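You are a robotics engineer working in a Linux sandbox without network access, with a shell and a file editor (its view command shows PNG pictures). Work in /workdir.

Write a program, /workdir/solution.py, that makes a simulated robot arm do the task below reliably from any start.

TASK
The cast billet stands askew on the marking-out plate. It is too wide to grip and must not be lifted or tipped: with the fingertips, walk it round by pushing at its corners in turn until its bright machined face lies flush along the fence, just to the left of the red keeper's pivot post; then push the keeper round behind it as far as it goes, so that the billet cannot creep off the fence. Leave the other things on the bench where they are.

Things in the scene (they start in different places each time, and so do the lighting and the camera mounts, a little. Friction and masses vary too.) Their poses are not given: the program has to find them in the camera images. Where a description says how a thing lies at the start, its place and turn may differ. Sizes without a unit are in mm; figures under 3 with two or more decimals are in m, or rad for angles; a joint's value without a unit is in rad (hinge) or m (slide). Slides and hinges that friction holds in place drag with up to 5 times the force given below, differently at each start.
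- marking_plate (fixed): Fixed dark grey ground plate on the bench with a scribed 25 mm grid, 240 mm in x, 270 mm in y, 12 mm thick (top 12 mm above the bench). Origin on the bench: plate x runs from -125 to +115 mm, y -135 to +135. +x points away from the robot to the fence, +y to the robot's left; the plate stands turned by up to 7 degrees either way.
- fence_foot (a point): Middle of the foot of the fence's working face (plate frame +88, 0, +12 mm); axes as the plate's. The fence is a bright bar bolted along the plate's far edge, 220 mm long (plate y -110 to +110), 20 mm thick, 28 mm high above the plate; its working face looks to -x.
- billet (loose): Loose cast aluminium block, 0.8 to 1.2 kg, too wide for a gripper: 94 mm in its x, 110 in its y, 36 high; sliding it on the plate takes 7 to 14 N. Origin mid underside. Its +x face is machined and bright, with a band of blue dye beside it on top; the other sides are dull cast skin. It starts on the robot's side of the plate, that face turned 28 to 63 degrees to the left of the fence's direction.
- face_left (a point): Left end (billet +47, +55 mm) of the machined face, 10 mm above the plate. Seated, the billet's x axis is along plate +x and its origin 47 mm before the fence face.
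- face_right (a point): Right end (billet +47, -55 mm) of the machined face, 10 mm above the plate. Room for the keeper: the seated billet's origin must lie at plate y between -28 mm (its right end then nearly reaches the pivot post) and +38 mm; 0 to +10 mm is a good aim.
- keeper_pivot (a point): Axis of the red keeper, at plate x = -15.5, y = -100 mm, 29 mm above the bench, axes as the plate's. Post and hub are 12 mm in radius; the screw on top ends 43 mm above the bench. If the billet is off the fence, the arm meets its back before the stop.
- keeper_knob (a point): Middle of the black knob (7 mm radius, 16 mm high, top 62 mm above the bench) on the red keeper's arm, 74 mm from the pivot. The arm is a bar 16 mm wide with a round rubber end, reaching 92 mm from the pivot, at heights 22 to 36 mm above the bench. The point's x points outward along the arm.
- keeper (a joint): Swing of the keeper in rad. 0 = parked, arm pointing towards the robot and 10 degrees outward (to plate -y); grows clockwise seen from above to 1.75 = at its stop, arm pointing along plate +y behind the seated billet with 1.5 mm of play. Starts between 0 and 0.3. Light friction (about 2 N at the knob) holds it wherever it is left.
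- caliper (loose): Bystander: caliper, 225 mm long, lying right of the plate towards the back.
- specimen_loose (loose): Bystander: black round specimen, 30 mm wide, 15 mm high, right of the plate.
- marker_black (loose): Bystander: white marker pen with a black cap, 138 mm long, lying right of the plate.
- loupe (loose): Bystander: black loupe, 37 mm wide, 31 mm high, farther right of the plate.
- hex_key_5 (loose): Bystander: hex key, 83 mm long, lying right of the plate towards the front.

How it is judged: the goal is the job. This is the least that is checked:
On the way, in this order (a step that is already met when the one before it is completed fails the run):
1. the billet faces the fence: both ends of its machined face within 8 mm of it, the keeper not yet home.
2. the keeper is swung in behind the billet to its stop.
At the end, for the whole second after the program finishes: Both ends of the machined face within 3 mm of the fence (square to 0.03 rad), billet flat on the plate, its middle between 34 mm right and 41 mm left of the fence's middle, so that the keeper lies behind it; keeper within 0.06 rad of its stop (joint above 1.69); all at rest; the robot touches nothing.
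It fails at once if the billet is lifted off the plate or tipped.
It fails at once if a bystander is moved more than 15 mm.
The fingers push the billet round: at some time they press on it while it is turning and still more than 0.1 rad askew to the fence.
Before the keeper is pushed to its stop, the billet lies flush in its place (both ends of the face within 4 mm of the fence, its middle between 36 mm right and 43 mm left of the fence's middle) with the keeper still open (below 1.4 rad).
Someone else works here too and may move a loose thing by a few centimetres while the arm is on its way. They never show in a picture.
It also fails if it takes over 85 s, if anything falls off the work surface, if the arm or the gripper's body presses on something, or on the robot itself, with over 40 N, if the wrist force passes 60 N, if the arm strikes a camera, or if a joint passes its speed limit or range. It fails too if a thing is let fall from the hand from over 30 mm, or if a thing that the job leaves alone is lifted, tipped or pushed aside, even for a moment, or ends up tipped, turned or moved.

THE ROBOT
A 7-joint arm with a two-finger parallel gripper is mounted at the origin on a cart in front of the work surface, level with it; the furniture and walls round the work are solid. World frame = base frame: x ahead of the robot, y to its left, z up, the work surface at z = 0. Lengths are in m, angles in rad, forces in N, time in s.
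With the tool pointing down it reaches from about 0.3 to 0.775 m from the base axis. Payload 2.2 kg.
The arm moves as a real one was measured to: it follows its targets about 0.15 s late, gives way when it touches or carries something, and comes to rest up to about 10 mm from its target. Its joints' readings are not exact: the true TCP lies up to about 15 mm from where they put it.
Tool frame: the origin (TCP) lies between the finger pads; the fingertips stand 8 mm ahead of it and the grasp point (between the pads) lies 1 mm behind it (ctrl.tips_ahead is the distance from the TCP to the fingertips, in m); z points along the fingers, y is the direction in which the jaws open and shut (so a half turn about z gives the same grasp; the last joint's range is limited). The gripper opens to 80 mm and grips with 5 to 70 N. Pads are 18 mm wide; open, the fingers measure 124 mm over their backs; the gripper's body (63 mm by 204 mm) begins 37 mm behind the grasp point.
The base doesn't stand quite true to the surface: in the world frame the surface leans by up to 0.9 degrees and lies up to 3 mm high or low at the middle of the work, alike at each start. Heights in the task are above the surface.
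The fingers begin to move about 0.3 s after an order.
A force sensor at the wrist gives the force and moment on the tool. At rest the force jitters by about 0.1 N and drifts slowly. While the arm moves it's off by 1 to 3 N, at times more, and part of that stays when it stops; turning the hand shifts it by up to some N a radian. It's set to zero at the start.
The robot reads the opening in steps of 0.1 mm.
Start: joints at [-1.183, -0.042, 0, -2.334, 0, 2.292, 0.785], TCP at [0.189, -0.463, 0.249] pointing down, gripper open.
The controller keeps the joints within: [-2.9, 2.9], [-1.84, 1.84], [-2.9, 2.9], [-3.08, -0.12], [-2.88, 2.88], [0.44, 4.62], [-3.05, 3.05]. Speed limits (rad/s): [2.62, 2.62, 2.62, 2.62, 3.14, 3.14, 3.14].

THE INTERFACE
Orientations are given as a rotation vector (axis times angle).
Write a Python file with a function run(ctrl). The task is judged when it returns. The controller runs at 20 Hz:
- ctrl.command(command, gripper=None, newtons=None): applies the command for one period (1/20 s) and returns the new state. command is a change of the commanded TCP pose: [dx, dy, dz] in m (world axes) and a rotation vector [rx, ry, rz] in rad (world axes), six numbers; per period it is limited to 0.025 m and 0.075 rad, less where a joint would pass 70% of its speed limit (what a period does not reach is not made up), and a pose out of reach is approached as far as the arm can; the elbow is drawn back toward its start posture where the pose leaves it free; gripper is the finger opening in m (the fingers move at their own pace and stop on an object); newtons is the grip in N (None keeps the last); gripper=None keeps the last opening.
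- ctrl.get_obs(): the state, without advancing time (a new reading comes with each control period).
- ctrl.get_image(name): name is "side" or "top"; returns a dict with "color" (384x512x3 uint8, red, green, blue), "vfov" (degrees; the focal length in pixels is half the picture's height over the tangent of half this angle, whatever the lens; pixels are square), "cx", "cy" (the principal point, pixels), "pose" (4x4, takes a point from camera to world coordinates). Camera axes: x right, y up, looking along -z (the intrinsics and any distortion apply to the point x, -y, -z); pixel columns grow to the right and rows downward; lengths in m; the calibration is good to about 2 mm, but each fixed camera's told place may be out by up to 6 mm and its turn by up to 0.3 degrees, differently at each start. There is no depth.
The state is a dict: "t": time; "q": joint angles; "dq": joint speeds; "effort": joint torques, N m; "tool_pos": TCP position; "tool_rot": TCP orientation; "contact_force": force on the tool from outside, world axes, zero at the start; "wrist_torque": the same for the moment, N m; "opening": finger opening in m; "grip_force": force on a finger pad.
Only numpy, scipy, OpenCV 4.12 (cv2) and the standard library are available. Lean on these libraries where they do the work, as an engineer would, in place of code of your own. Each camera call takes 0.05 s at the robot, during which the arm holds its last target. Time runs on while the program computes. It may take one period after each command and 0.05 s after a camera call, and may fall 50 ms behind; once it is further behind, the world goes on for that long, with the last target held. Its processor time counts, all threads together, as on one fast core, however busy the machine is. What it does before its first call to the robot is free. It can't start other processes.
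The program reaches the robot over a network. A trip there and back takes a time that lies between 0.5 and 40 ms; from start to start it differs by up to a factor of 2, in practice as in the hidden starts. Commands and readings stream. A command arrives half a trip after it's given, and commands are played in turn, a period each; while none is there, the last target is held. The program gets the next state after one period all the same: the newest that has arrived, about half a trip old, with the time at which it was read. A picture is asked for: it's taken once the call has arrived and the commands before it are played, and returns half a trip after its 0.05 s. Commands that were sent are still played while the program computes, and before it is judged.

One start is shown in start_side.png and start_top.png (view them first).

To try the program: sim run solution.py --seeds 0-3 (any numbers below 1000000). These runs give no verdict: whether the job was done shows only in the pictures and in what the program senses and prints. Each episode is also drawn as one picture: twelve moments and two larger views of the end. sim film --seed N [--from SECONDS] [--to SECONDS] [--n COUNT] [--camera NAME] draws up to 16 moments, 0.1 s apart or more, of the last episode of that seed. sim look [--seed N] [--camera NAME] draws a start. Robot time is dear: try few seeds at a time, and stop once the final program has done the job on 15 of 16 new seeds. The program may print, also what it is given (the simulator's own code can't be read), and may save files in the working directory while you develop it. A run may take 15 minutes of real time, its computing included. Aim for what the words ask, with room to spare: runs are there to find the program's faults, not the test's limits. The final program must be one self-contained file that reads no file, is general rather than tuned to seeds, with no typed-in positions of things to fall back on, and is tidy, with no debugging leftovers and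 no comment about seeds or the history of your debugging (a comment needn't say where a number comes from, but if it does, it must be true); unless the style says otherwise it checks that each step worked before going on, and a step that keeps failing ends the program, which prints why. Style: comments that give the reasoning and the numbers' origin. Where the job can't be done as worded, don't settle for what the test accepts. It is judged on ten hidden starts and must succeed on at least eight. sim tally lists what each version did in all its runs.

View /workdir/start_side.png

View /workdir/start_top.png

```bash
cd /workdir; ls -la; sim --help; sim run --help; sim look --help; sim film --help; nproc; python3 -V
```

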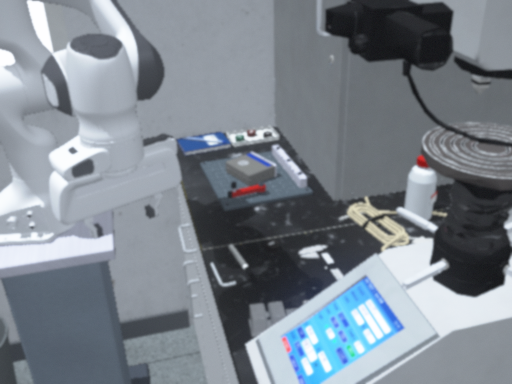

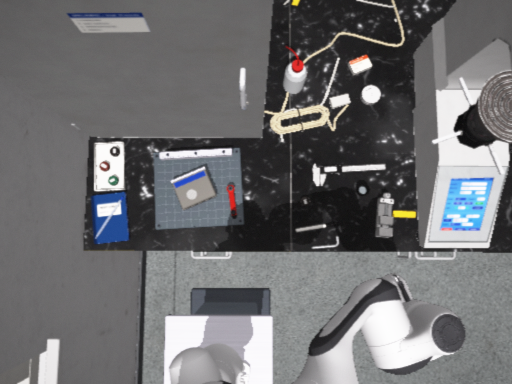

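```text
total 548
drwxr-xr-x  3 agent agent   4096 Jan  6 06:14 .
drwxr-xr-x 23 root  root    4096 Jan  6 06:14 ..
drwxr-xr-x  2 agent agent   4096 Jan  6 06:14 pics
-rw-r--r--  1 agent agent 261639 Jan  1  1970 start_side.png
-rw-r--r--  1 agent agent 282884 Jan  1  1970 start_top.png
usage: sim [-h] {run,look,film,tally} ...

positional arguments:
  {run,look,film,tally}

options:
  -h, --help            show this help message and exit
usage: sim run [-h] [--seeds SEEDS] [--film] program

positional arguments:
  program

options:
  -h, --help     show this help message and exit
  --seeds SEEDS
  --film
usage: sim look [-h] [--seed SEED] [--camera CAMERA]

options:
  -h, --help       show this help message and exit
  --seed SEED
  --camera CAMERA
usage: sim film [-h] [--seed SEED] [--from START] [--to STOP] [--n N]
                [--camera CAMERA]

options:
  -h, --help       show this help message and exit
  --seed SEED
  --from START
  --to STOP
  --n N
  --camera CAMERA
4
Python 3.13.15
```

```bash
cd /workdir; mkdir -p dev; cat > dev/dump.py <<'E'
import numpy as np, pickle, time
def run(ctrl):
    o=ctrl.get_obs(); print(o, ctrl.tips_ahead, [a for a in dir(ctrl) if not a.startswith('_')])
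    d={n:[ctrl.get_image(n) for i in range(3)] for n in ('top','side')}
    for n in d: print(n,{k:v for k,v in d[n][0].items() if k!='color'})
    pickle.dump(d,open('/workdir/dev/d_%d.pkl'%(time.time()*1000),'wb'))
E
time sim run dev/dump.py --seeds 0-3; ls dev pics; sim tally
```

```text
seed 0: ran (1.61 s)
  peaks (forces smoothed over 0.04 s; joint_speed as a share of its limit): {'wrist_N': 0.06, 'joint_speed': 0.0}
  printed:
    {'t': 0.0, 'q': array([-1.18310927e+00, -4.23368389e-02,  1.19557871e-04, -2.33627834e+00,
           -2.29259212e-07,  2.29235068e+00,  7.85417468e-01]), 'dq': array([-1.35280638e-03,  3.20461549e-06, -8.31034086e-04,  8.14363910e-04,
            1.30574685e-03,  1.46251412e-03, -4.29254402e-04]), 'effort': array([  0.19027506, -26.91208084,   0.17285216,  21.12209094,
             0.46426452,   2.38517924,   0.04814967]), 'tool_pos': array([ 0.18877838, -0.46213476,  0.24861098]), 'tool_rot': array([-2.60711024e+00,  1.75129408e+00,  2.07833957e-03]), 'contact_force': array([0., 0., 0.]), 'wrist_torque': array([-0.00266473, -0.00172365, -0.00400818]), 'grip_force': 0.0, 'opening': 0.08054599999999999} 0.008 ['MotionError', 'command', 'get_image', 'get_obs', 'tips_ahead']
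    top {'vfov': 45.9119948141481, 'cx': 251.97196813106552, 'cy': 186.35792142864682, 'pose': array([[ 2.66465707e-03,  9.94584069e-01, -1.03901056e-01,
             3.81584114e-01],
           [-9.99996422e-01,  2.62584885e-03, -5.10294153e-04,
            -9.57812570e-02],
           [-2.34701966e-04,  1.03902044e-01,  9.94587508e-01,
             1.36919367e+00],
           [ 0.00000000e+00,  0.00000000e+00,  0.00000000e+00,
             1.00000000e+00]])}
    side {'vfov': 38.56229257319193, 'cx': 261.07292362262854, 'cy': 184.16201789304415, 'pose': array([[ 0.96133892,  0.16237701, -0.22239869,  0.20892228],
           [-0.27374091,  0.47586146, -0.83583598, -1.21479793],
           [-0.02988958,  0.86440128,  0.50191338,  0.71977245],
           [ 0.        ,  0.        ,  0.        ,  1.        ]])}
seed 1: ran (1.61 s)
  peaks (forces smoothed over 0.04 s; joint_speed as a share of its limit): {'wrist_N': 0.06, 'joint_speed': 0.0}
  printed:
    {'t': 0.0, 'q': array([-1.18309806e+00, -4.23265688e-02,  1.03929606e-04, -2.33628950e+00,
            2.93639991e-06,  2.29238032e+00,  7.85395318e-01]), 'dq': array([-1.15632089e-03,  5.02207428e-04,  1.73250084e-03,  1.97676248e-03,
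            1.47441133e-03,  4.42600993e-04, -4.43034991e-05]), 'effort': array([  0.19161981, -26.90207462,   0.17766252,  21.13400223,
             0.47317794,   2.38902233,   0.047993  ]), 'tool_pos': array([ 0.18877702, -0.46213628,  0.24860366]), 'tool_rot': array([-2.60712564e+00,  1.75127483e+00,  2.06495175e-03]), 'contact_force': array([0., 0., 0.]), 'wrist_torque': array([ 0.00395531, -0.00904958,  0.00267741]), 'grip_force': 0.0, 'opening': 0.08054599999999999} 0.008 ['MotionError', 'command', 'get_image', 'get_obs', 'tips_ahead']
    top {'vfov': 45.9119948141481, 'cx': 251.97196813106552, 'cy': 186.35792142864682, 'pose': array([[-0.01921119,  0.99665899, -0.07938377,  0.38131941],
           [-0.99981097, -0.01891291,  0.00450772, -0.10646256],
           [ 0.00299128,  0.07945536,  0.99683394,  1.36469004],
           [ 0.        ,  0.        ,  0.        ,  1.        ]])}
    side {'vfov': 38.56229257319193, 'cx': 261.07292362262854, 'cy': 184.16201789304415, 'pose': array([[ 0.96603534,  0.15215063, -0.20886815,  0.22671523],
           [-0.25772834,  0.50862697, -0.82150758, -1.20985417],
           [-0.01875692,  0.8474366 ,  0.53056516,  0.74282418],
           [ 0.        ,  0.        ,  0.        ,  1.        ]])}
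seed 2: ran (1.61 s)
  peaks (forces smoothed over 0.04 s; joint_speed as a share of its limit): {'wrist_N': 0.06, 'joint_speed': 0.0}
  printed:
    {'t': 0.0, 'q': array([-1.18308298e+00, -4.23261853e-02,  1.11137083e-04, -2.33627939e+00,
           -9.25585141e-06,  2.29238931e+00,  7.85402786e-01]), 'dq': array([ 0.00082845,  0.00103831,  0.00108699, -0.00016521,  0.00130854,
           -0.000243  , -0.00045965]), 'effort': array([  0.19009454, -26.9112592 ,   0.16270742,  21.1219818 ,
             0.46700583,   2.38585834,   0.03732635]), 'tool_pos': array([ 0.18878841, -0.46213805,  0.2486086 ]), 'tool_rot': array([-2.60716088e+00,  1.75125521e+00,  2.04886216e-03]), 'contact_force': array([0., 0., 0.]), 'wrist_torque': array([ 0.00099613,  0.00519689, -0.00283042]), 'grip_force': 0.0, 'opening': 0.08054599999999999} 0.008 ['MotionError', 'command', 'get_image', 'get_obs', 'tips_ahead']
    top {'vfov': 45.9119948141481, 'cx': 251.97196813106552, 'cy': 186.35792142864682, 'pose': array([[-0.02936228,  0.99450102, -0.10052648,  0.36785478],
           [-0.99953781, -0.03000494, -0.0048866 , -0.11404696],
           [-0.00787602,  0.10033653,  0.99492238,  1.39366723],
           [ 0.        ,  0.        ,  0.        ,  1.        ]])}
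    side {'vfov': 38.56229257319193, 'cx': 261.07292362262854, 'cy': 184.16201789304415, 'pose': array([[ 0.96489729,  0.15038537, -0.21530784,  0.2317493 ],
           [-0.26149099,  0.47393878, -0.84083559, -1.2148966 ],
           [-0.02440664,  0.86762105,  0.49662666,  0.73785475],
           [ 0.        ,  0.        ,  0.        ,  1.        ]])}
seed 3: ran (1.61 s)
  peaks (forces smoothed over 0.04 s; joint_speed as a share of its limit): {'wrist_N': 0.06, 'joint_speed': 0.0}
  printed:
    {'t': 0.0, 'q': array([-1.18309385e+00, -4.23282016e-02,  9.99442371e-05, -2.33628066e+00,
            1.80189721e-05,  2.29237441e+00,  7.85406320e-01]), 'dq': array([ 1.27079980e-04,  1.30349822e-03,  1.65984350e-05,  1.47640385e-04,
            6.57564717e-04, -1.39486686e-03, -6.34873176e-04]), 'effort': array([  0.20025347, -26.90698619,   0.16793156,  21.11284358,
             0.46674569,   2.39166621,   0.05008134]), 'tool_pos': array([ 0.18877948, -0.46213793,  0.24860775]), 'tool_rot': array([-2.60710170e+00,  1.75129798e+00,  2.04894934e-03]), 'contact_force': array([0., 0., 0.]), 'wrist_torque': array([-0.00263243, -0.00365956, -0.0055961 ]), 'grip_force': 0.0, 'opening': 0.08054599999999999} 0.008 ['MotionError', 'command', 'get_image', 'get_obs', 'tips_ahead']
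    top {'vfov': 45.9119948141481, 'cx': 251.97196813106552, 'cy': 186.35792142864682, 'pose': array([[-0.01251128,  0.99613566, -0.08693225,  0.38305816],
           [-0.99990509, -0.01296529, -0.00466001, -0.11446242],
           [-0.0057691 ,  0.08686569,  0.99620333,  1.38844457],
           [ 0.        ,  0.        ,  0.        ,  1.        ]])}
    side {'vfov': 38.56229257319193, 'cx': 261.07292362262854, 'cy': 184.16201789304415, 'pose': array([[ 0.96682705,  0.11667283, -0.22722876,  0.20867275],
           [-0.25489343,  0.49841607, -0.82861979, -1.21734671],
           [ 0.01657705,  0.85905115,  0.51162128,  0.73475625],
           [ 0.        ,  0.        ,  0.        ,  1.        ]])}
4 run
dev:
d_1799216139402.pkl
d_1799216140008.pkl
d_1799216140276.pkl
d_1799216146011.pkl
dump.py

pics:
version 1, dev/dump.py: 4 runs, on seeds 0-3; peak wrist force 0 N, highest fall 0 mm, largest shift of a thing to be left alone 0 mm
The program as it stands hasn't run.

real	0m26.603s
user	0m0.046s
sys	0m0.019s
```

```bash
cd /workdir; cat > dev/v.py <<'E'
import pickle,glob,cv2,numpy as np
fs=sorted(glob.glob('dev/d_*.pkl'))
def proj(im,P):
    T=np.linalg.inv(im['pose']);c=P@T[:3,:3].T+T[:3,3];f=192/np.tan(np.radians(im['vfov'])/2)
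    return np.stack([im['cx']+f*c[...,0]/-c[...,2],im['cy']-f*c[...,1]/-c[...,2]],-1)
T=[];S=[]
for f in fs:
    d=pickle.load(open(f,'rb'))
    t=d['top'][0];s=d['side'][0]
    print(np.std(t['color'].astype(float)-d['top'][1]['color']))
    T.append(cv2.resize(t['color'][125:255,135:265],None,fx=6,fy=6,interpolation=cv2.INTER_CUBIC))
    S.append(cv2.resize(s['color'][125:225,190:320],None,fx=6,fy=6,interpolation=cv2.INTER_CUBIC))
g=lambda L:np.vstack([np.hstack(L[:2]),np.hstack(L[2:4])])[...,::-1]
cv2.imwrite('dev/t.png',g(T));cv2.imwrite('dev/s.png',g(S))
E
python3 dev/v.py; sim look --seed 1; sim look --seed 1 --camera foo; ls pics
```

View /workdir/dev/t.png

View /workdir/dev/s.png

```text
1.3615458686270525
1.3618527482965521
1.366312986660804
1.4032693875852187
picture: /workdir/pics/look_1.png
look_1.png
refused: cameras: side, top
```

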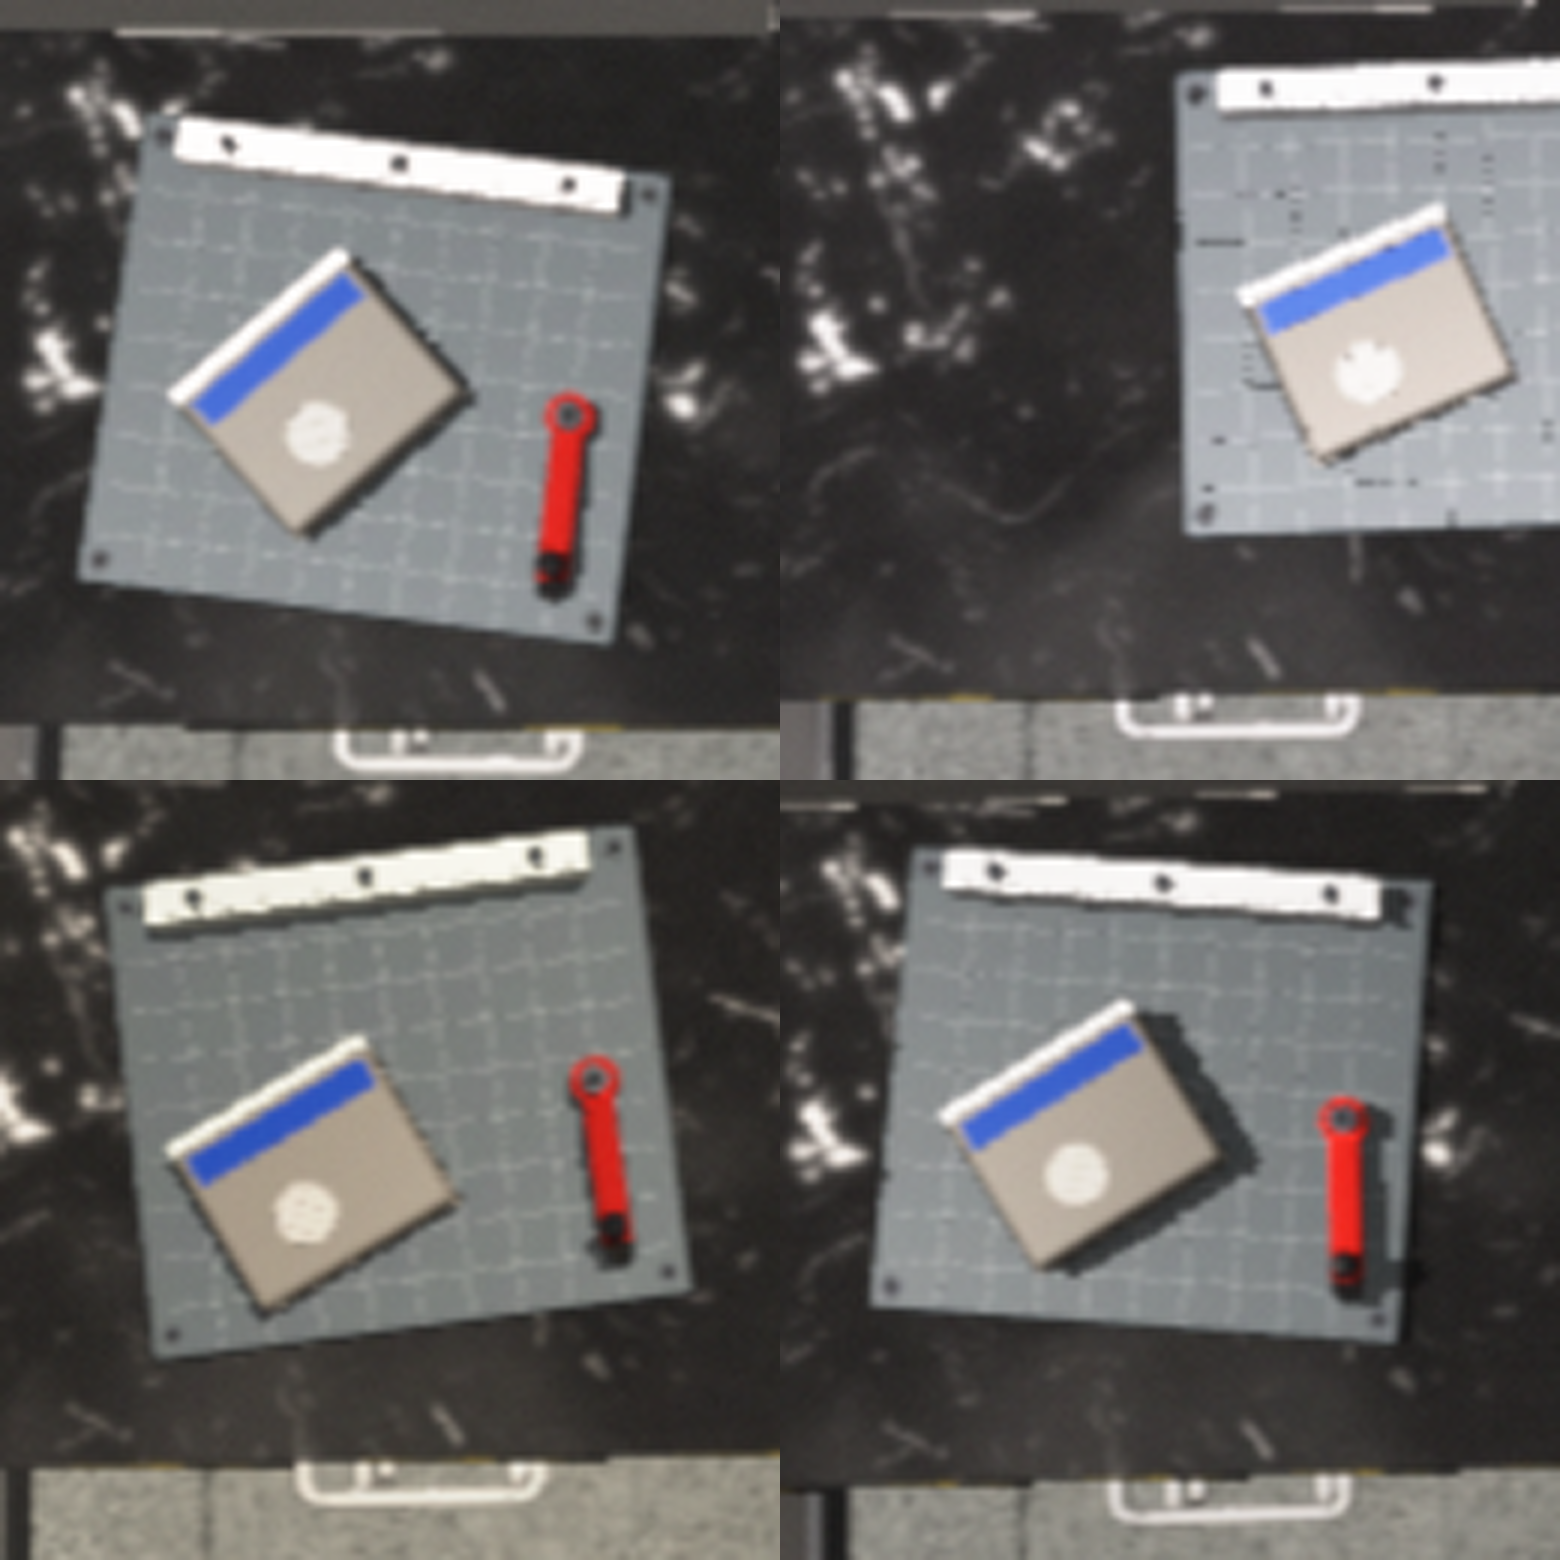

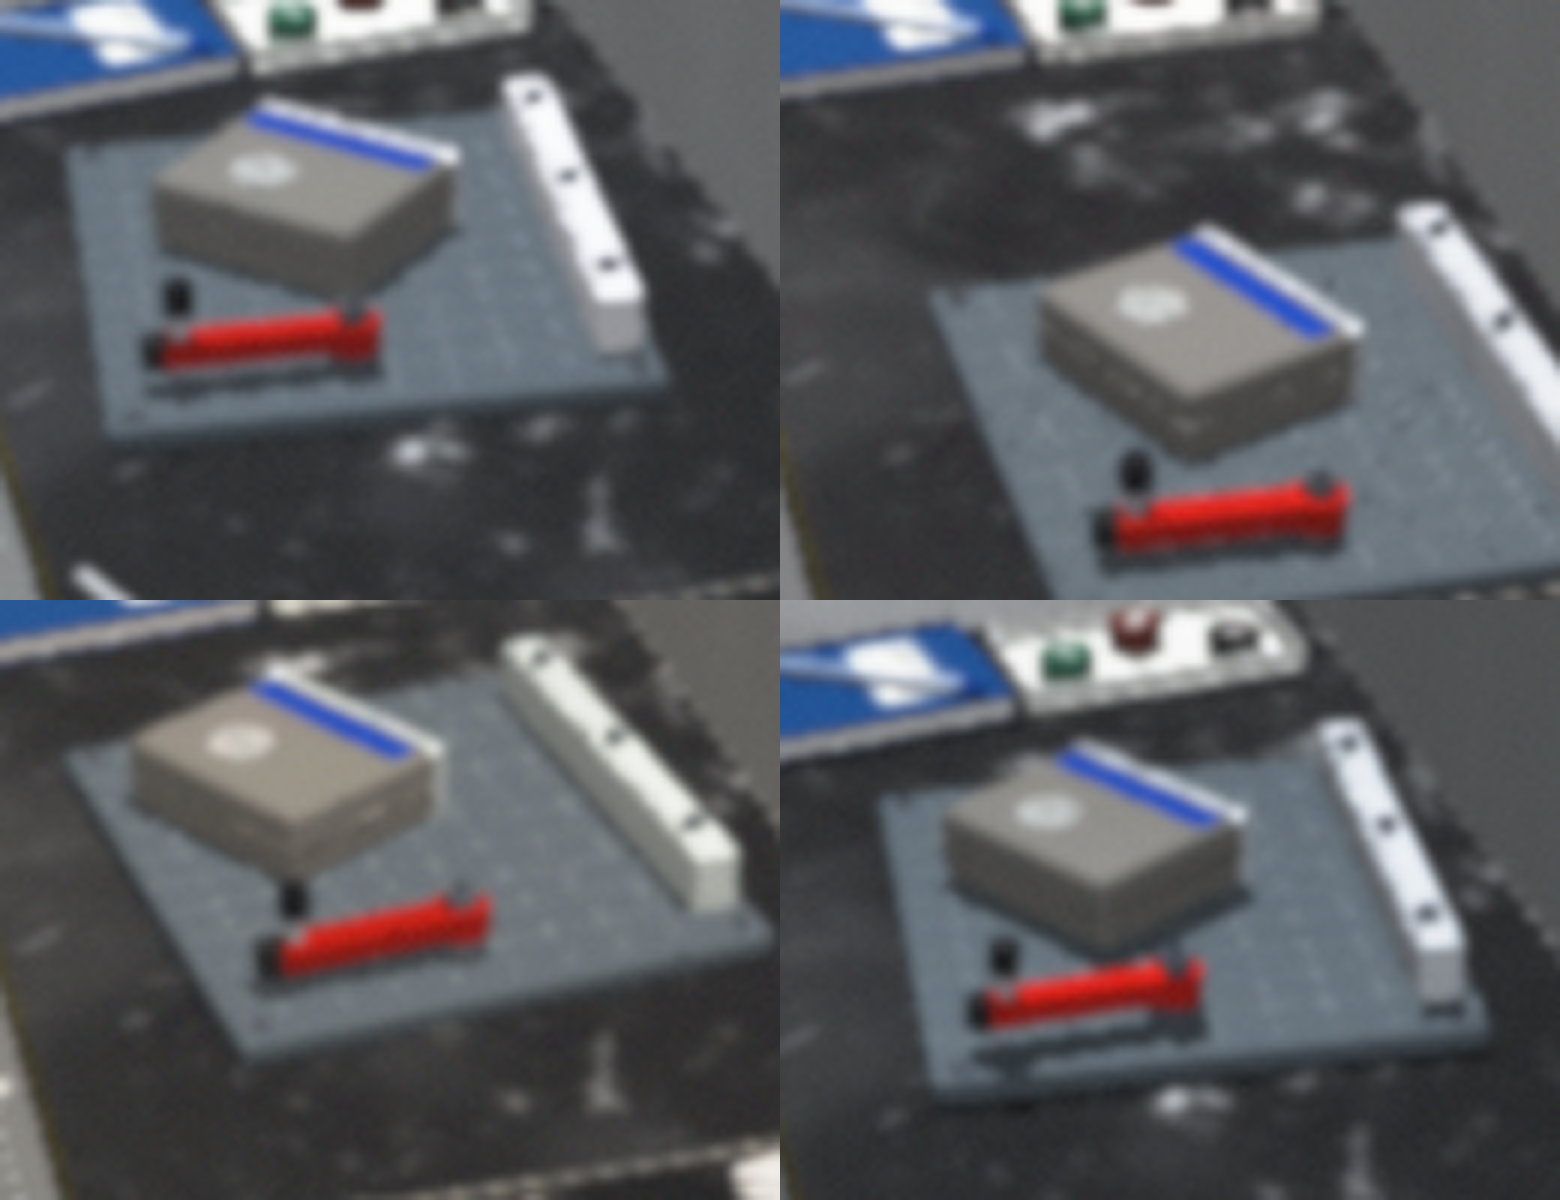

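```bash
cd /workdir; cat > dev/v2.py <<'E'
import pickle,glob,cv2,numpy as np
fs=sorted(glob.glob('dev/d_*.pkl'))
def proj(im,P):
    T=np.linalg.inv(im['pose']);c=P@T[:3,:3].T+T[:3,3];f=192/np.tan(np.radians(im['vfov'])/2)
    return np.stack([im['cx']+f*c[...,0]/-c[...,2],im['cy']-f*c[...,1]/-c[...,2]],-1)
R=[]
for f in fs:
    d=pickle.load(open(f,'rb'));row=[]
    for n in ('top','side'):
        im=d[n][0]
        X,Y=np.meshgrid(np.arange(.8,.35,-.001),np.arange(.35,-.25,-.001),indexing='ij')
        uv=proj(im,np.stack([X,Y,X*0+.044],-1)).astype(np.float32)
        r=cv2.remap(np.mean([i['color'] for i in d[n]],0).astype(np.uint8),uv[...,0],uv[...,1],cv2.INTER_CUBIC)
        r[::50,::5]=(0,255,0);r[::5,::50]=(0,255,0)
        row.append(r)
    R.append(np.hstack(row))
cv2.imwrite('dev/t.png',np.vstack(R)[...,::-1])
E
python3 dev/v2.py
```

View /workdir/dev/t.png

View /workdir/pics/look_1.png

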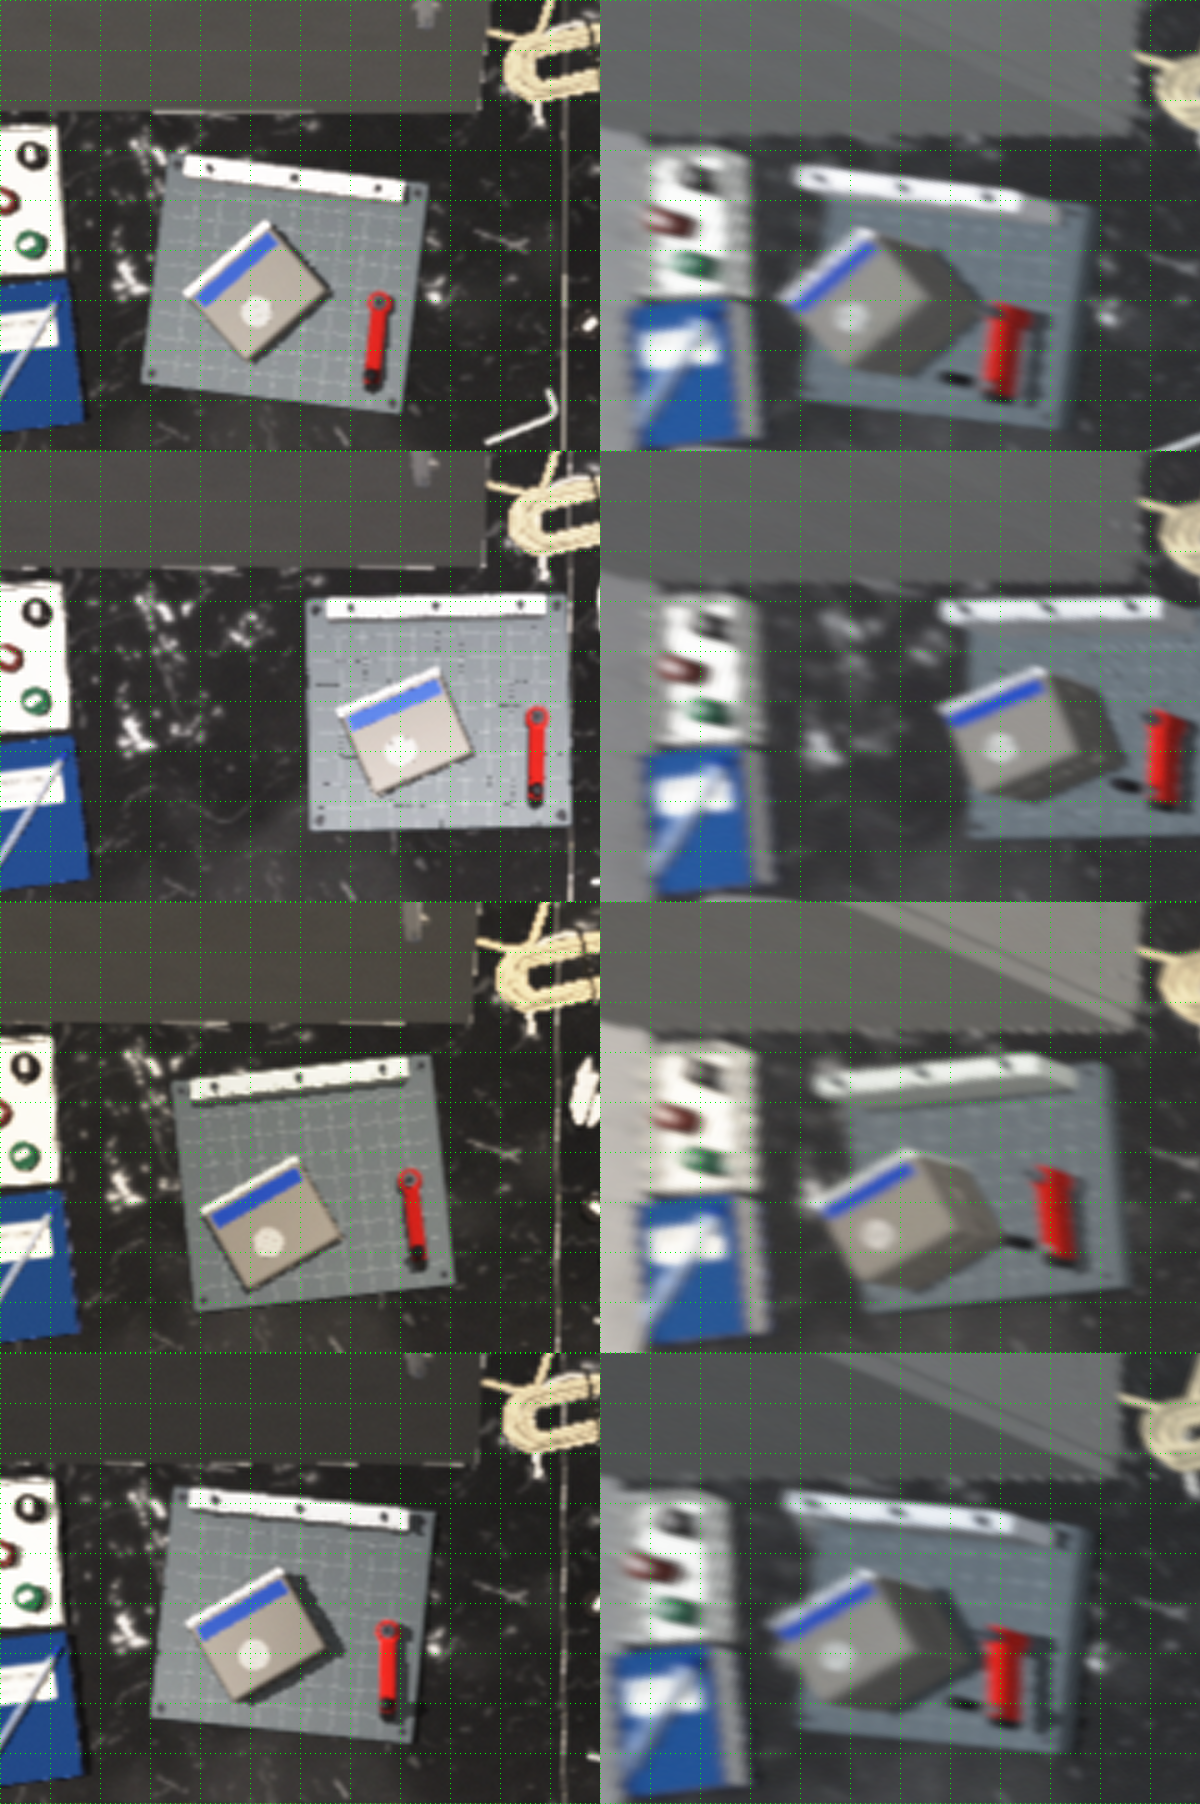

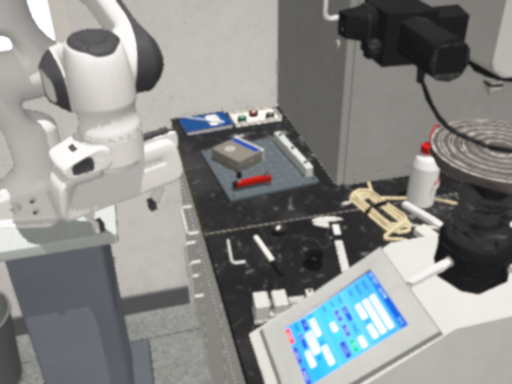

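```bash
cd /workdir; cat > dev/vis.py <<'E'
import numpy as np, cv2
from scipy.optimize import least_squares
cv2.setNumThreads(1)
def rot2(a):
    c,s=np.cos(a),np.sin(a); return np.array([[c,-s],[s,c]])
def project(im,P):
    T=np.linalg.inv(im['pose']);c=P@T[:3,:3].T+T[:3,3];f=im['color'].shape[0]/2/np.tan(np.radians(im['vfov'])/2)
    return np.stack([im['cx']+f*c[...,0]/-c[...,2],im['cy']-f*c[...,1]/-c[...,2]],-1)
def rectify(im,frame,xs,ys,z):
    G=np.stack(np.meshgrid(xs,ys,indexing='ij'),-1)
    W=G@rot2(frame[2]).T+frame[:2]
    uv=project(im,np.dstack([W,np.full(W.shape[:2],z)])).astype(np.float32)
    return cv2.remap(im['color'].astype(np.float32),uv[...,0],uv[...,1],cv2.INTER_LINEAR),G
def find_plate(im):
    px=.002
    img,G=rectify(im,np.zeros(3),np.arange(.35,.8,px),np.arange(-.4,.4,px),.040)
    g=img.min(2)
    best=(-1,)
    for a in np.radians(np.arange(-10,11,2)):
        L=np.stack(np.meshgrid(np.arange(-20,21)*px,np.arange(-70,71)*px,indexing='ij'),-1)@rot2(a)
        t=(np.clip((.010-abs(L[...,0]))/px+.5,0,1)*np.clip((.11-abs(L[...,1]))/px+.5,0,1)).astype(np.float32)
        t+=.35*((L[...,0]<.012)&(abs(L[...,1])<.135))
        _,s,_,(j,i)=cv2.minMaxLoc(cv2.matchTemplate(g,t,cv2.TM_CCOEFF_NORMED))
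        if s>best[0]:best=(s,G[i+20,j+70],a)
    s,c,a=best
    pts=[]
    for y in (-.085,0,.085):
        img,G=rectify(im,np.r_[c,a],np.arange(-.006,.0061,.0005),y+np.arange(-.010,.0101,.0005),.040)
        g=cv2.GaussianBlur(img.mean(2),(0,0),2)
        dark=np.median(g,axis=1,keepdims=True)-g
        w=np.maximum(dark-.4*dark.max(),0)
        pts.append((G*w[...,None]).sum((0,1))/w.sum())
    pts=np.array(pts)
    d=pts[2]-pts[0]
    c=c+rot2(a)@pts.mean(0); a=a+np.arctan2(-d[0],d[1])
    return np.r_[c-rot2(a)@[.098,0],a],s,pts
def band(im,plate):
    img,G=rectify(im,plate,np.arange(-.15,.1,.001),np.arange(-.15,.15,.001),.048)
    b=img[...,2]-img[...,:2].mean(2)
    top=np.sort(b.ravel())[-400]; 
    n,lab,st,_=cv2.connectedComponentsWithStats((b>.55*top).astype(np.uint8))
    k=1+np.argmax(st[1:,4]); P=G[lab==k]
    c=P.mean(0);w,V=np.linalg.eigh(np.cov(P.T));v=V[:,0]*np.sign(V[0,0])
    return np.r_[c,np.arctan2(v[1],v[0])],np.sqrt(12*w),top
E
cat > dev/v3.py <<'E'
import pickle,glob,sys,time;sys.path.insert(0,'dev')
from vis import *
np.set_printoptions(precision=4,suppress=True)
R=[]
for f in sorted(glob.glob('dev/d_*.pkl')):
    d=pickle.load(open(f,'rb'));im=d['top'][0]
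    t=time.time();p,s,pts=find_plate(im);print(p,s,pts.ravel(),time.time()-t)
    b=band(im,p);print('  ',b,band(d['side'][0],p))
    r,_=rectify(im,p,np.arange(.125,-.135,-.0005),np.arange(.15,-.15,-.0005),.036)
    r[::50,::5]=(0,255,0);r[::5,::50]=(0,255,0)
    B=np.r_[p[:2]+rot2(p[2])@b[0][:2],p[2]+b[0][2]]
    r2,_=rectify(im,B,np.arange(.03,-.100,-.00025)[:520],np.arange(.07,-.07,-.00025),.048)
    r2[::40,::5]=(0,255,0);r2[::5,::40]=(0,255,0)
    R.append(np.hstack([r[:520],r2]))
cv2.imwrite('dev/t.png',np.vstack(R[:3])[...,::-1])
E
python3 dev/v3.py
```

View /workdir/dev/t.png

```text
[ 0.5259  0.0681 -0.1174] 0.9112288951873779 [-0.0002 -0.0839  0.0016  0.0004  0.002   0.0859] 0.10321187973022461
   (array([-0.0013,  0.0456,  0.8422]), array([0.0144, 0.0956]), np.float32(122.683105)) (array([-0.0093,  0.0399,  0.8181]), array([0.0162, 0.0969]), np.float32(99.58594))
[ 0.5482 -0.0867  0.0162] 0.8839701414108276 [-0.0015 -0.0842  0.0004  0.0009  0.0017  0.0859] 0.08161401748657227
   (array([-0.0015,  0.0424,  0.3873]), array([0.0149, 0.0958]), np.float32(117.69922)) (array([-0.002 ,  0.0349,  0.3766]), array([0.0142, 0.0943]), np.float32(121.53955))
[0.5276 0.0419 0.1068] 0.9255886077880859 [-0.0005 -0.0822 -0.0008  0.0023 -0.0009  0.0872] 0.042847394943237305
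   (array([-0.0177,  0.0533,  0.4096]), array([0.0142, 0.0955]), np.float32(122.60156)) (array([-0.014 ,  0.0343,  0.4015]), array([0.0141, 0.0923]), np.float32(104.140625))
[ 0.5479  0.0606 -0.097 ] 0.9282134771347046 [ 0.0003 -0.086  -0.0007 -0.001  -0.001   0.0842] 0.055083274841308594
   (array([-0.0094,  0.0461,  0.625 ]), array([0.0144, 0.096 ]), np.float32(122.91406)) (array([-0.0138,  0.0546,  0.6047]), array([0.0157, 0.0982]), np.float32(104.63965))
[ WARN:0@2.256] global loadsave.cpp:1063 imwrite_ Unsupported depth image for selected encoder is fallbacked to CV_8U.
```

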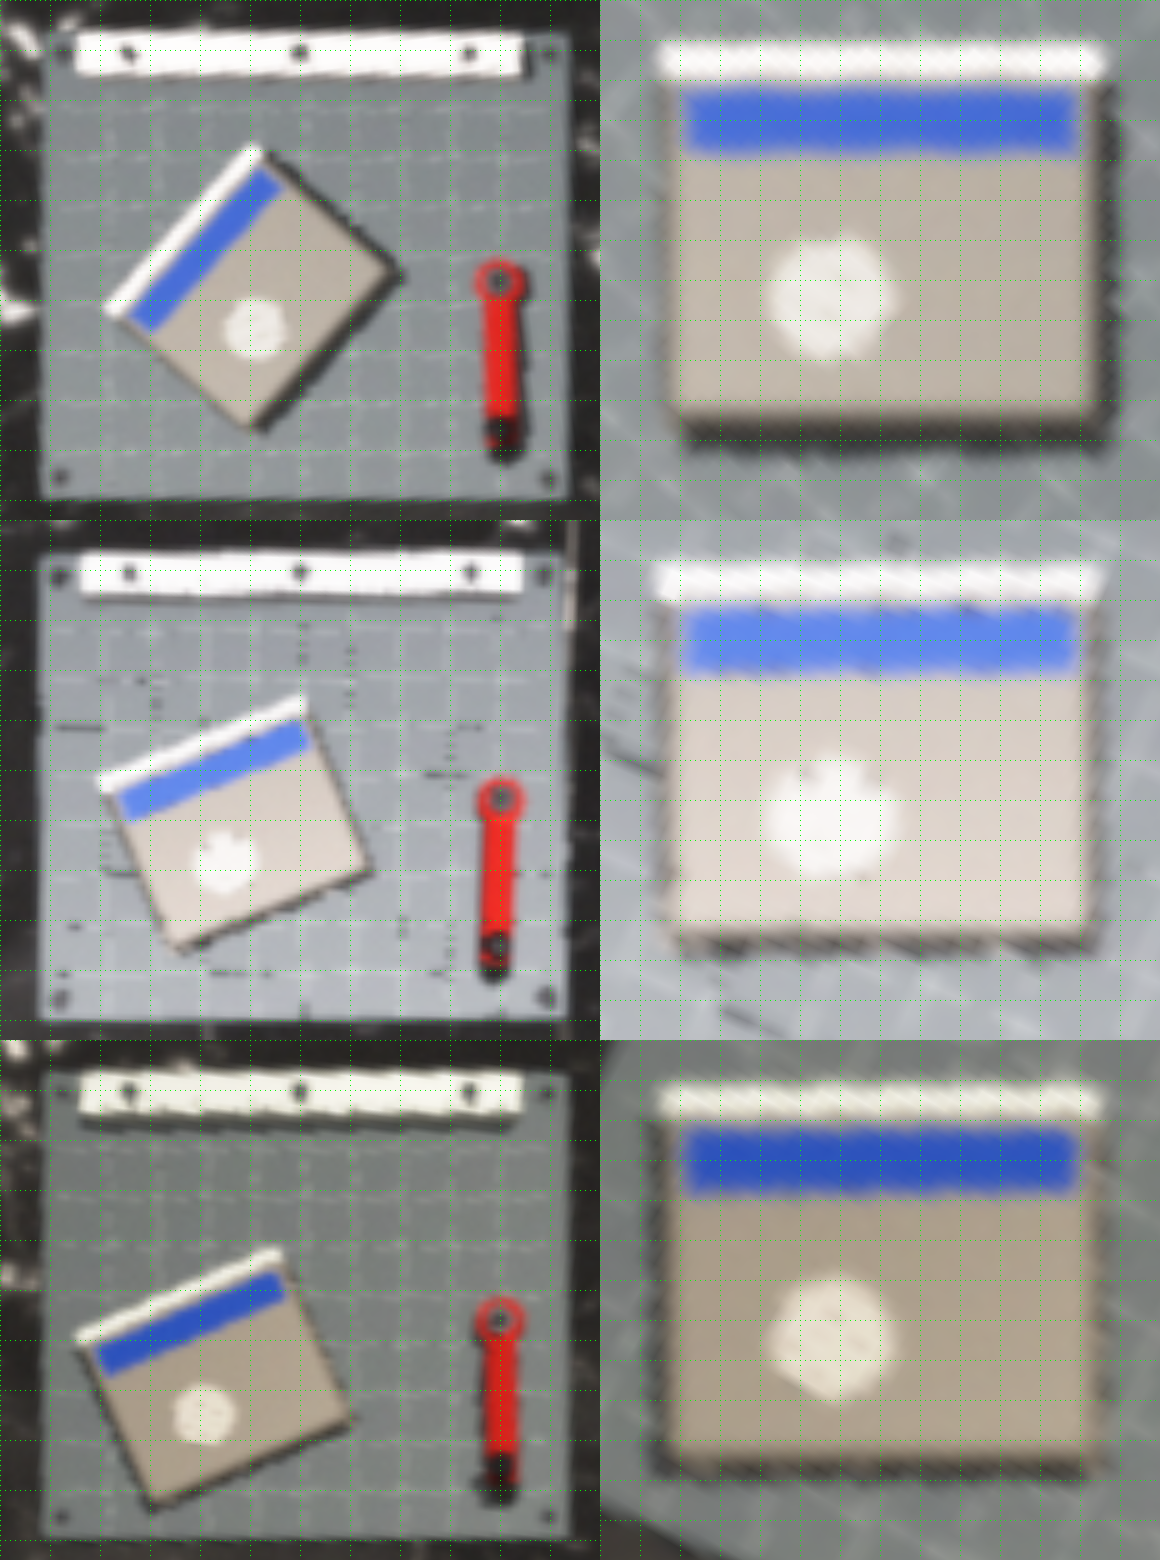

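```bash
cd /workdir; cat > dev/e1b.py <<'E'
import pickle
from scipy.spatial.transform import Rotation as Ro
def run(ctrl):
    log=[];ims=[]
    o=ctrl.get_obs()
    S=dict(p=o['tool_pos'].copy(),R=Ro.from_rotvec(o['tool_rot']),o=o,tag='')
    def step(p,R=None):
        R=S['R'] if R is None else R
        S['o']=o=ctrl.command(np.r_[p-S['p'],(R*S['R'].inv()).as_rotvec()],gripper=0.0,newtons=40)
        S['p']=np.array(p);S['R']=R;log.append((S['tag'],S['p'].copy(),R.as_rotvec(),o))
    def move(p,T,R=None):
        p0=S['p'].copy();R0=S['R'];d=np.zeros(3) if R is None else (R*R0.inv()).as_rotvec();n=int(T*20)
        for i in range(1,n+1):
            s=.5-.5*np.cos(np.pi*i/n);step(p0+s*(p-p0),Ro.from_rotvec(d*s)*R0)
    def wait(T):
        for i in range(int(T*20)):step(S['p'])
    def snap(n):
        im=ctrl.get_image(n);ims.append((S['tag'],n,S['o'],im));return im
    def touch(d,L,F,v=.02):
        f0=S['o']['contact_force'].copy()
        for i in range(int(L/v*20)):
            step(S['p']+d*v/20)
            if -(S['o']['contact_force']-f0)@d>F:break
        print(S['tag'],S['o']['tool_pos'],S['p'],S['o']['contact_force']-f0)
    top=snap('top');snap('side');pl,_,_=find_plate(top);b=band(top,pl)[0]
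    B=np.r_[pl[:2]+rot2(pl[2])@(b[:2]-rot2(b[2])@[.027,0]),pl[2]+b[2]];print(pl,B)
    W=lambda x,y,z:np.r_[B[:2]+rot2(B[2])@[x,y],z]
    ex=np.r_[rot2(B[2])[:,0],0];ey=np.r_[rot2(B[2])[:,1],0]
    down=lambda a:Ro.from_euler('z',a)*Ro.from_euler('x',np.pi)
    S['tag']='go';move(np.array([.38,-.2,.22]),1.5,down(-.5));move(W(0,-.01,.10),1.5,down(B[2]));wait(.6);snap('top');snap('side')
    S['tag']='top';touch(np.array([0,0,-1.]),.07,6);wait(.5);z=S['o']['tool_pos'][2];snap('side')
    S['tag']='up';move(S['p']+[0,0,.03],.6)
    for h in (.006,.016,.026):
        S['tag']='mv';move(W(0,.09,z+.02),.8);move(W(0,.09,z-h),.6);wait(.4)
        S['tag']='left%g'%h;touch(-ey,.05,4,.015);wait(.3);snap('side');print(rot2(B[2]).T@(S['o']['tool_pos'][:2]-B[:2]),S['o']['tool_pos'][2]-z)
        S['tag']='mv';move(W(0,.09,z-h),.5)
    move(W(0,.09,z+.03),.6);move(W(-.08,0,z+.03),1)
    for h in (.006,.026):
        S['tag']='mv';move(W(-.08,0,z+.02),.6);move(W(-.08,0,z-h),.6);wait(.4)
        S['tag']='back%g'%h;touch(ex,.05,4,.015);wait(.3);snap('side');print(rot2(B[2]).T@(S['o']['tool_pos'][:2]-B[:2]),S['o']['tool_pos'][2]-z)
        S['tag']='mv';move(W(-.08,0,z-h),.5)
    move(W(-.08,0,z+.03),.6);move(W(.035,.09,z+.03),1.2,down(pl[2]));snap('side');move(W(.035,.09,z-.022),.8)
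    S['tag']='pushL'
    for i in range(7):
        touch(-ey,.01,25,.03);snap('side')
    S['tag']='mv';wait(.3);move(S['p']+ey*.02,.4);move(S['p']+[0,0,.06],.6);snap('side')
    move(np.array([.36,.05,.12]),1.2);wait(.3);snap('side');top=snap('top');b=band(top,pl)[0]
    B=np.r_[pl[:2]+rot2(pl[2])@(b[:2]-rot2(b[2])@[.027,0]),pl[2]+b[2]];print(B)
    ex=np.r_[rot2(B[2])[:,0],0]
    move(W(-.08,.04,z+.03),1.);move(W(-.08,.04,z-.022),.8)
    S['tag']='pushB'
    for i in range(7):
        touch(ex,.01,25,.03);snap('side')
    S['tag']='mv';wait(.3);move(S['p']-ex*.02,.4);move(S['p']+[0,0,.06],.6);snap('side')
    move(np.array([.36,.05,.12]),1.2);wait(.3);snap('side');top=snap('top')
    pickle.dump((log,ims),open('/workdir/dev/e1.pkl','wb'))
E
cat dev/vis.py dev/e1b.py > dev/e1.py; sim run dev/e1.py --seeds 0; ls pics
```

```text
seed 0: ran (54.79 s)
  peaks (forces smoothed over 0.04 s; joint_speed as a share of its limit): {'wrist_N': 13.54, 'joint_speed': 0.45}
  printed:
    [ 0.52587186  0.06814844 -0.1173781 ] [0.50966881 0.09569733 0.72479883]
    top [0.51041403 0.08582397 0.06028632] [0.51629866 0.08821101 0.054     ] [-6.75042625 -0.494925   14.84914162]
    left0.006 [0.47569509 0.13009188 0.0572204 ] [0.48281793 0.12601696 0.05427621] [-1.51926868  2.62251426  0.38639728]
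    [-0.00245927  0.04567993] -0.003073064287892599
    left0.016 [0.47668257 0.12887463 0.04697231] [0.48281793 0.12601696 0.04427621] [-2.34558763  1.54831422  1.66192537]
    [-0.00256851  0.0454017 ] -0.013268040294348284
    left0.026 [0.47594876 0.1299229  0.03708417] [0.48281793 0.12601696 0.03427621] [-1.72472398  2.09628594  0.04471172]
    [-0.00240714  0.04494535] -0.02326274992566016
    back0.006 [0.48035497 0.06900903 0.0569885 ] [0.48683551 0.0754763  0.05427621] [-2.52519372 -1.31869232  1.32610239]
    [-0.03701368 -0.00058863] -0.003331128642942993
    back0.026 [0.48182875 0.06966355 0.03705917] [0.48683551 0.0754763  0.03427621] [-2.59740428 -1.84420616  1.70492021]
    [-0.03684028 -0.00080034] -0.02317607046714029
    pushL [0.47423705 0.18082279 0.0400828 ] [0.48216919 0.17954106 0.03827621] [0.19362558 0.18879437 0.58498689]
    pushL [0.48018208 0.17370172 0.04153679] [0.48813605 0.17280337 0.03827621] [-0.13738853 -0.14074619 -0.21935195]
    pushL [0.48631677 0.16741921 0.04136731] [0.49410291 0.16606567 0.03827621] [-0.27430337 -0.07851489  0.71839384]
    pushL [0.49274515 0.16065912 0.04124603] [0.50006978 0.15932798 0.03827621] [ 1.23850997  0.64344332 -0.16388091]
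    pushL [0.49912889 0.15399398 0.04112844] [0.50603664 0.15259028 0.03827621] [-1.54270247 -0.89407044 -0.48246726]
    pushL [0.50554093 0.14730662 0.04099911] [0.51200351 0.14585259 0.03827621] [ 0.54701948  0.40367629 -0.19447038]
    pushL [0.50881952 0.14419203 0.04085929] [0.51797037 0.13911489 0.03827621] [-4.04508017  3.44867695  2.37530605]
    [0.54571006 0.08021566 0.55588759]
    pushB [0.45591289 0.07204673 0.04071665] [0.46429246 0.07672644 0.03827621] [0.80520635 0.18159093 0.90810217]
    pushB [0.46396222 0.07637484 0.04188446] [0.47193735 0.08147571 0.03827621] [-0.25086226 -1.15054    -0.26686693]
    pushB [0.47039041 0.08016488 0.0411986 ] [0.47958225 0.08622499 0.03827621] [-4.03105181 -0.76463087  2.35297091]
    pushB [0.47343829 0.0859284  0.04131112] [0.48722714 0.09097427 0.03827621] [-3.32810617  1.92382506  0.37328074]
    pushB [0.47897503 0.09296651 0.04140109] [0.49487203 0.09572354 0.03827621] [-0.51708874  2.23646465 -0.77286179]
    pushB [0.49104449 0.09764992 0.04127205] [0.50251692 0.10047282 0.03827621] [ 4.03703178  0.04605076 -1.12929802]
    pushB [0.50093828 0.10066235 0.04127931] [0.51016181 0.1052221  0.03827621] [ 0.86232795 -1.99425705 -0.77813513]
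seed 0 drawn, picture: /workdir/pics/film_5_0.png
1 run
film_5_0.png
look_1.png
```

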